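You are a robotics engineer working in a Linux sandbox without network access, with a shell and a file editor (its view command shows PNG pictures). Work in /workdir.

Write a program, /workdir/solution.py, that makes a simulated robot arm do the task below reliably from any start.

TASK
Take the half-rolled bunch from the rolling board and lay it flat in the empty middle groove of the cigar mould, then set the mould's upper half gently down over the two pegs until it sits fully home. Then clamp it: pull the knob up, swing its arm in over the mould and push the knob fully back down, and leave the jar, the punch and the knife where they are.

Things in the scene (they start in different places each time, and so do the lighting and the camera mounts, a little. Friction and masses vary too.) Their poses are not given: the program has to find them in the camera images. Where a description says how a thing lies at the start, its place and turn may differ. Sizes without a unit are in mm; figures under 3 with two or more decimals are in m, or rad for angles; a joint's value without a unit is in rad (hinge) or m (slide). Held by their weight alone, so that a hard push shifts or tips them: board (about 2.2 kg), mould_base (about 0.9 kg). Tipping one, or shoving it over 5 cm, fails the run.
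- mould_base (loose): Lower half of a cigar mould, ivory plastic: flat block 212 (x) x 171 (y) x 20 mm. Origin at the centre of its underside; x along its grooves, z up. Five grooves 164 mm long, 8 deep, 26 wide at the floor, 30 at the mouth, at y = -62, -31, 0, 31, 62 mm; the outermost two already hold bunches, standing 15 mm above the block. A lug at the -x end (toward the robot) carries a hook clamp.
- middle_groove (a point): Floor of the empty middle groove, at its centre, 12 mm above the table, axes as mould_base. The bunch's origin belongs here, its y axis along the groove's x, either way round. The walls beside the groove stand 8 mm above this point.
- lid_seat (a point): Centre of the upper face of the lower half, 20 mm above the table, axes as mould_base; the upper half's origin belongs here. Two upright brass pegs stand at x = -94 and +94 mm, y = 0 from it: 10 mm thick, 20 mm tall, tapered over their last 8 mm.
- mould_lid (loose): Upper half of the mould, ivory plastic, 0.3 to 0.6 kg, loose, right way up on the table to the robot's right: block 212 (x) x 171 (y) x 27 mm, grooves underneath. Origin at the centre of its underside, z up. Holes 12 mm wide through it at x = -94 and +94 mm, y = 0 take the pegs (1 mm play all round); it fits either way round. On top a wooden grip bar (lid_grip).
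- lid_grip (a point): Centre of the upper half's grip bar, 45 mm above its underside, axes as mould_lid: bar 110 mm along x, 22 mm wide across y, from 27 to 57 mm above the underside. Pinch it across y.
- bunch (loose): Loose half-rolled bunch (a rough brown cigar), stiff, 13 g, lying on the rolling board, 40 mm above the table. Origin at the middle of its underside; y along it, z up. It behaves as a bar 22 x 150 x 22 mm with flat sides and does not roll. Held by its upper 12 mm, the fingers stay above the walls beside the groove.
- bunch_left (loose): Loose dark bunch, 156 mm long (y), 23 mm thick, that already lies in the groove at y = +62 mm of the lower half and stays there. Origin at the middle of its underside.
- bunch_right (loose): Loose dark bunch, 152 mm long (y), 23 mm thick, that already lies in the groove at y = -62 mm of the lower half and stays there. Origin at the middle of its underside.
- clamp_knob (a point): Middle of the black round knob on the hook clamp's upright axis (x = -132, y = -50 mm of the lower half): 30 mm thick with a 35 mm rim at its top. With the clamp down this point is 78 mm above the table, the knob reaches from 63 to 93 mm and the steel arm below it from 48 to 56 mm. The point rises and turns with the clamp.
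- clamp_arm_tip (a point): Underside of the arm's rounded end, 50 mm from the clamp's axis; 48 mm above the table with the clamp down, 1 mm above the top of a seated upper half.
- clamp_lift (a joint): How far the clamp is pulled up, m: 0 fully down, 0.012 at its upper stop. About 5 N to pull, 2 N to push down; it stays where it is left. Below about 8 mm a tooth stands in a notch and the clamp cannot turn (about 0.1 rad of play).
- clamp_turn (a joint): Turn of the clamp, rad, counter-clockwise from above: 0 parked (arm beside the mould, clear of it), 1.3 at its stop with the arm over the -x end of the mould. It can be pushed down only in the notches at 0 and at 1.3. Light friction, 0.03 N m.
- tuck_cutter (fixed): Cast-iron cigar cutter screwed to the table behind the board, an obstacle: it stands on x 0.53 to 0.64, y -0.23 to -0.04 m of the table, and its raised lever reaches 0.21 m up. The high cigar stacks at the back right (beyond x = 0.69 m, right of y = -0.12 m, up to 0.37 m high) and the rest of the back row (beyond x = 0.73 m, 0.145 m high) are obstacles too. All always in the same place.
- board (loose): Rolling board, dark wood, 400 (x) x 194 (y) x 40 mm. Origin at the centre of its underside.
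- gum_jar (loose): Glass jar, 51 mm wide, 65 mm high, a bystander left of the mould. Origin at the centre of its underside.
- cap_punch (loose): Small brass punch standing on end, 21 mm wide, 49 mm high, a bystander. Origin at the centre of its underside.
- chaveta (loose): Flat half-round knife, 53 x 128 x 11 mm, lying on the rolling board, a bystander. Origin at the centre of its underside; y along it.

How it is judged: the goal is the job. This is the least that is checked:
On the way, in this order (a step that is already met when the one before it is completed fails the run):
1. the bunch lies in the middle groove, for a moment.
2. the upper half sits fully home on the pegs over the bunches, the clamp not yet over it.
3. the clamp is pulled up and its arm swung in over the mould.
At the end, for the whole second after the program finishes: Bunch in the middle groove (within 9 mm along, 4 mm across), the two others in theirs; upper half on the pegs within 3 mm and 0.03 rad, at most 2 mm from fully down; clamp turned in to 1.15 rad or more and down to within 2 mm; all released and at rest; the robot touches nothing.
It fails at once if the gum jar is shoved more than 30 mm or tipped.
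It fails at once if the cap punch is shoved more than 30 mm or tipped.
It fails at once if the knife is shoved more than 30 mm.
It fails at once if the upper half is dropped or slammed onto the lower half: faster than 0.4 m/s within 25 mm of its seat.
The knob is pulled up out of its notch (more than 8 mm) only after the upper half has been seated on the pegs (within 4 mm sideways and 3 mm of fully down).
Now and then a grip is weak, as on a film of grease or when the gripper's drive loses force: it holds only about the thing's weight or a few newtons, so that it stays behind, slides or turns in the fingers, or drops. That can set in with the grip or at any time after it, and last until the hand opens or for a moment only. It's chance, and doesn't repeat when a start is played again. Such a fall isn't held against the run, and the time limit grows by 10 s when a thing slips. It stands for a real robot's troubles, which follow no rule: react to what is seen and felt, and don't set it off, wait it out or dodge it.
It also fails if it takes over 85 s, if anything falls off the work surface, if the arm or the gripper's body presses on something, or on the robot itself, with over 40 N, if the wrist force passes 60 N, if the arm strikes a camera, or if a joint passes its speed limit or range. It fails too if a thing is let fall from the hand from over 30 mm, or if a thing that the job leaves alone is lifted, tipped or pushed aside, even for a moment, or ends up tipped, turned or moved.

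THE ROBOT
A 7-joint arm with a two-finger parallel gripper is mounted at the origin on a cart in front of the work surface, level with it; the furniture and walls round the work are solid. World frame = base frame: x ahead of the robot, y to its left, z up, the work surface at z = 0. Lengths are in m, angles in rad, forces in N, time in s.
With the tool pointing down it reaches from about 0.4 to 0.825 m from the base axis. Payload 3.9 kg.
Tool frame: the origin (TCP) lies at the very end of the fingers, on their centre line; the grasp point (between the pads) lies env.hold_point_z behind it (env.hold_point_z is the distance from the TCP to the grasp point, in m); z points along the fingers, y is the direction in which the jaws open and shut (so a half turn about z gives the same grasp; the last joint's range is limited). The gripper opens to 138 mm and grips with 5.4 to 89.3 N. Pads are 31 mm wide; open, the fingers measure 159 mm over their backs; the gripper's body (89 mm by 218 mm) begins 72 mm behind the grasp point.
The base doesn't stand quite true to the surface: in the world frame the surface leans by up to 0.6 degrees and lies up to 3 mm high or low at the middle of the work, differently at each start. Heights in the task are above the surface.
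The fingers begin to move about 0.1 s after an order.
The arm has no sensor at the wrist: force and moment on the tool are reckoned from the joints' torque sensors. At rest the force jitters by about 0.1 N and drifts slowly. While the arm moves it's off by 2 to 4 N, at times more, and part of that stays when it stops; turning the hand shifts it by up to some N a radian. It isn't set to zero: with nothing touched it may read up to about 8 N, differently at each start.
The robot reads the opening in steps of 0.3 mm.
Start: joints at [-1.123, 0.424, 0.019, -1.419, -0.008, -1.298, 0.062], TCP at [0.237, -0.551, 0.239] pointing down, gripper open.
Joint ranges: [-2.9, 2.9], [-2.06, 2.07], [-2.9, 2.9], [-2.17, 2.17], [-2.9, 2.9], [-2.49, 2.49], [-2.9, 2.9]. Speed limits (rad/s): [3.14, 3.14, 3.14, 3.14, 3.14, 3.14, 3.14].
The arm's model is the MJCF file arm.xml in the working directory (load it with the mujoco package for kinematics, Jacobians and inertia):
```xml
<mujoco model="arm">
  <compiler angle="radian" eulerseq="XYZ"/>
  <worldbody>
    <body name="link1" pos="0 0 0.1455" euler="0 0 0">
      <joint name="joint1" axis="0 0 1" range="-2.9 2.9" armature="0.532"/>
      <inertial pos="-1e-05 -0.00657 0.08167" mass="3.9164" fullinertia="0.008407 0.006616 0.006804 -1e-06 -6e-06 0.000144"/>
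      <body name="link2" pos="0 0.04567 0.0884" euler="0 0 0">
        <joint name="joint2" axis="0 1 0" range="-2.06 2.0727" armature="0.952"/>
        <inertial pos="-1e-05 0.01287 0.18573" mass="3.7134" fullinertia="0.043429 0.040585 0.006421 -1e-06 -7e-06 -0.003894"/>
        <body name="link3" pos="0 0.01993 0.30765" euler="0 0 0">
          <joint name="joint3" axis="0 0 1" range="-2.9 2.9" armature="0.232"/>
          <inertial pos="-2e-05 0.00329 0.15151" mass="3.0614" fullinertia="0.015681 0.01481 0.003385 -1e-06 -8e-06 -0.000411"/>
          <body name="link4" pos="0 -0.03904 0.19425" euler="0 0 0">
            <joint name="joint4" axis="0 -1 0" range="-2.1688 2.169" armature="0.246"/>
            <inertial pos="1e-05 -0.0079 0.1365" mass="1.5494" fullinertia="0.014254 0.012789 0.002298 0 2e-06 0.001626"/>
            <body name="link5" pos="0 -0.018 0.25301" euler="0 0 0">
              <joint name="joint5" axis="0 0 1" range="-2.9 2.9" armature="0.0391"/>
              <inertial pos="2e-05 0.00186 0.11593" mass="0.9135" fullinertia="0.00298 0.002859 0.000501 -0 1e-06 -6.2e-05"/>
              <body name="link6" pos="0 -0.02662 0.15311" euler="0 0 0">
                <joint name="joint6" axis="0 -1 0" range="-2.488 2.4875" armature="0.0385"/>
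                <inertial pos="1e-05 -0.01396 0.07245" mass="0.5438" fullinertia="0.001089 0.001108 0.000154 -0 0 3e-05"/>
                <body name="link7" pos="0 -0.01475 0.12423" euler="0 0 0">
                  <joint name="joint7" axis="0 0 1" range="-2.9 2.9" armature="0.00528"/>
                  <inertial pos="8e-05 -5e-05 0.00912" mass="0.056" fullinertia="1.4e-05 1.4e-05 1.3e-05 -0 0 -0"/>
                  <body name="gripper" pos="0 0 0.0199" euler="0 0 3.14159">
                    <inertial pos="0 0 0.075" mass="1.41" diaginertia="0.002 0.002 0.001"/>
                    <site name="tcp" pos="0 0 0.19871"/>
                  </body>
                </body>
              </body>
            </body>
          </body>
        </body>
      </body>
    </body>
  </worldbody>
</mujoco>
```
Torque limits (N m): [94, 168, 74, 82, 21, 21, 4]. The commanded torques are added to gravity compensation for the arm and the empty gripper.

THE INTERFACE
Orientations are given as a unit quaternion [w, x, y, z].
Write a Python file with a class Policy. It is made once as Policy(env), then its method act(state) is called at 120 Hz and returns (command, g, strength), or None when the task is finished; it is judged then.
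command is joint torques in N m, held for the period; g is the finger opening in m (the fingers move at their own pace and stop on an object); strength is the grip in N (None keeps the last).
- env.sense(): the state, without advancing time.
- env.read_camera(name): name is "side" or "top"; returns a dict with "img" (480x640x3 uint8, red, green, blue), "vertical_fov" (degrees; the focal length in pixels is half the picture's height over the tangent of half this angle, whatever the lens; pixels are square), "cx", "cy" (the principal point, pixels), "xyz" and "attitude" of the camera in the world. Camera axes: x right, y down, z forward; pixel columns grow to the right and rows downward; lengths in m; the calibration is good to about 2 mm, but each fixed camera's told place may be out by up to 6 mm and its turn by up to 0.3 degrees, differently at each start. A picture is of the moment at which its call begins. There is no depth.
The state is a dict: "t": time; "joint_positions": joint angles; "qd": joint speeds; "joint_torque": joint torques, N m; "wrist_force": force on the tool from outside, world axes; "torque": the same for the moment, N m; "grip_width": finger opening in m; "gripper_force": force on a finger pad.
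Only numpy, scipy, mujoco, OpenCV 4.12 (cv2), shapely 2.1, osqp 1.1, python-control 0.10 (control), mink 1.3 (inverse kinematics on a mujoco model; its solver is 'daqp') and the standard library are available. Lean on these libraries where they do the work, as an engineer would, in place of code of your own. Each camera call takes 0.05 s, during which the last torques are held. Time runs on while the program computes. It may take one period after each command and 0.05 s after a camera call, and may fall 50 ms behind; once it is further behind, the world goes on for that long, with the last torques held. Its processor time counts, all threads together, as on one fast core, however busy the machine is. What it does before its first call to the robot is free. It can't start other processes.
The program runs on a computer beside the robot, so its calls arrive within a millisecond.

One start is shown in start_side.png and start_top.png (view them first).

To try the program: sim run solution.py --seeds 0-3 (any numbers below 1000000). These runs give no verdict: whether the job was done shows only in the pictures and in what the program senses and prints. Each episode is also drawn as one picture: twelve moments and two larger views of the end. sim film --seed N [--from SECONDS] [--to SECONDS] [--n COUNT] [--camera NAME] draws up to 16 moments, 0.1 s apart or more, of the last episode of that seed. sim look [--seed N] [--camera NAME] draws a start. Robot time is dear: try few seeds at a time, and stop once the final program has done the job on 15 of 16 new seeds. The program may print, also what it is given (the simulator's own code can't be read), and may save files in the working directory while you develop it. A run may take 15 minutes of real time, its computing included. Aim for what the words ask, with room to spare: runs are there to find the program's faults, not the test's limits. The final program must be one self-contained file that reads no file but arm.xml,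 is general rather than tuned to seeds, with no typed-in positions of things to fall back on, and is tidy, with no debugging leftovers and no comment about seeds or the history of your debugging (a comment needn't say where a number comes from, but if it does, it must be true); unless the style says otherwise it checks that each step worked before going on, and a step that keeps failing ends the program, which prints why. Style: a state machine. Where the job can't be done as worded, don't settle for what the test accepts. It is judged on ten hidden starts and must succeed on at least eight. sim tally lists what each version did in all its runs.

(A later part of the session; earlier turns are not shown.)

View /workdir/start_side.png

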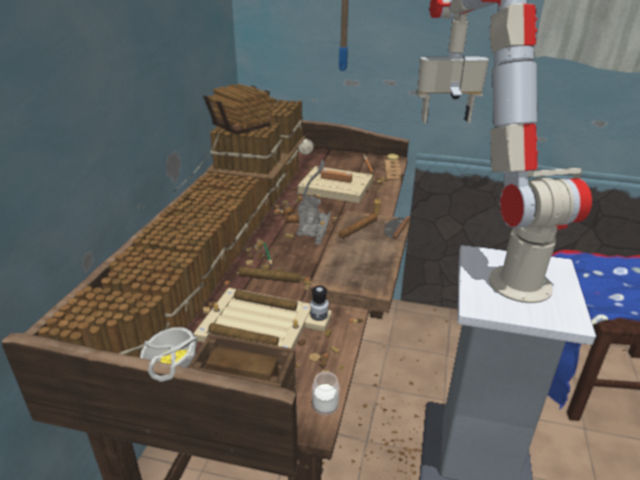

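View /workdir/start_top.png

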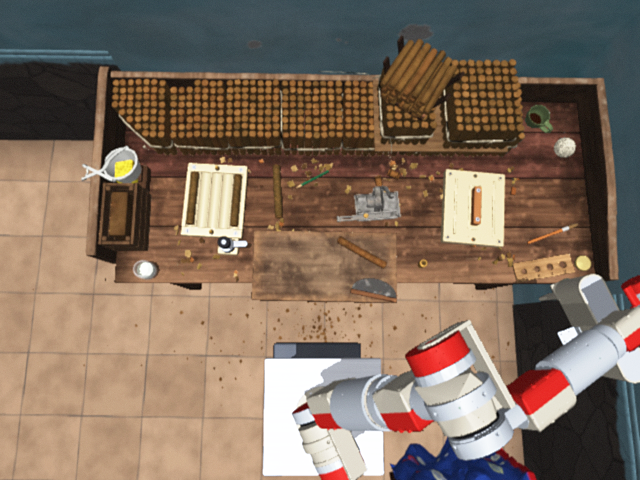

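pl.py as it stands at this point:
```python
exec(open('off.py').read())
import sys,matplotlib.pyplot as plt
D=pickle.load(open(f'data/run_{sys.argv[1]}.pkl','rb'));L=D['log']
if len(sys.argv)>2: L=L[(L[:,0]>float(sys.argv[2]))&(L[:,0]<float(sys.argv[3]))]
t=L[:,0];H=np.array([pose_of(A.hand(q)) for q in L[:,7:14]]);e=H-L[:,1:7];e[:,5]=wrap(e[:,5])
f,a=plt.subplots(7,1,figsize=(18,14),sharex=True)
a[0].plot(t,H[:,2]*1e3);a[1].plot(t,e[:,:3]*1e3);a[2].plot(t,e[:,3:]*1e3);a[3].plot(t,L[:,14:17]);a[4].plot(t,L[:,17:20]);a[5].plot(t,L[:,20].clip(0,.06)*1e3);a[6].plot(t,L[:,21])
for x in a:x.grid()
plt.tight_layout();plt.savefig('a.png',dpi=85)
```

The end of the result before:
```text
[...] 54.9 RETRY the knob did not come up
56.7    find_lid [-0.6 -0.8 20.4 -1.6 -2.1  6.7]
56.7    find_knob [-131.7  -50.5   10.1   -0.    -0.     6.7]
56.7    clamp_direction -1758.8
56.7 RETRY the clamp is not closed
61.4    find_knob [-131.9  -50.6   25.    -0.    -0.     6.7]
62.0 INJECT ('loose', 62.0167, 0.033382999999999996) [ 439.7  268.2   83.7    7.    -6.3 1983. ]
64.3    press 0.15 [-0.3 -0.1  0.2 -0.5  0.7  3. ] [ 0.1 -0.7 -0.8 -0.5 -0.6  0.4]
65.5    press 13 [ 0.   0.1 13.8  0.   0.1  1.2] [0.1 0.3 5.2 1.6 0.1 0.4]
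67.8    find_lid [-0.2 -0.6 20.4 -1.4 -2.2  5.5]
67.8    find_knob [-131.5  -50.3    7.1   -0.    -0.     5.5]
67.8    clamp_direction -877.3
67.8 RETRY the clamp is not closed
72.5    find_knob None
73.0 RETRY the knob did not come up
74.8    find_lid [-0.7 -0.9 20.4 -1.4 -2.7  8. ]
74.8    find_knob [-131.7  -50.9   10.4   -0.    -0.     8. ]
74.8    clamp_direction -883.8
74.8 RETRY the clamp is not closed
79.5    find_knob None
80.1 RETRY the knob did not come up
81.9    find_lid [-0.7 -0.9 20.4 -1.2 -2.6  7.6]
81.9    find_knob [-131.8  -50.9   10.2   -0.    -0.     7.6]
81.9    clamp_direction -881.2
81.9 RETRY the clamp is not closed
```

```bash
cd /workdir; cat > o7.py <<'E'
exec(open('off.py').read())
import sys
def crop(i,t,c,z=4,w=150,h=115):
    sc,P,D=load(i);k=np.argmin([abs(s['st']['t']-t) for s in D['shots']]);p=P[k][c]
    m=[b for b in sc.value if isinstance(b,Body) and b.shape=='mould'][0]
    u,v=sc.project(p,apply(sc.world(m),[-.04,0,.06])).astype(int)
    return cv2.resize(p.img[v-h//2:v-h//2+h,u-w//2:u+w//2,::-1].astype(np.uint8),None,fx=z,fy=z,interpolation=cv2.INTER_CUBIC)
T=[crop(*a) for a in eval(sys.argv[1])]
cv2.imwrite('a.png',np.vstack([np.hstack(T[i:i+3]) for i in range(0,len(T),3)]))
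E
python o7.py "[(23719,31,0),(23719,31,1),(23719,25,1),(23719,37,1),(23719,38.5,1),(23719,39.2,1),(25525,47.3,1),(26079,37.2,1),(24414,38.1,1),(25525,28.5,1),(25525,28.5,0),(23719,78.7,1)]"; python pl.py 23719 28 48; cp a.png b.png; python o7.py "[(23719,31,0),(23719,31,1),(23719,25,1),(23719,37,1),(23719,38.5,1),(23719,39.2,1),(25525,47.3,1),(26079,37.2,1),(24414,38.1,1),(25525,28.5,1),(25525,28.5,0),(23719,78.7,1)]"
```

View /workdir/a.png

View /workdir/b.png

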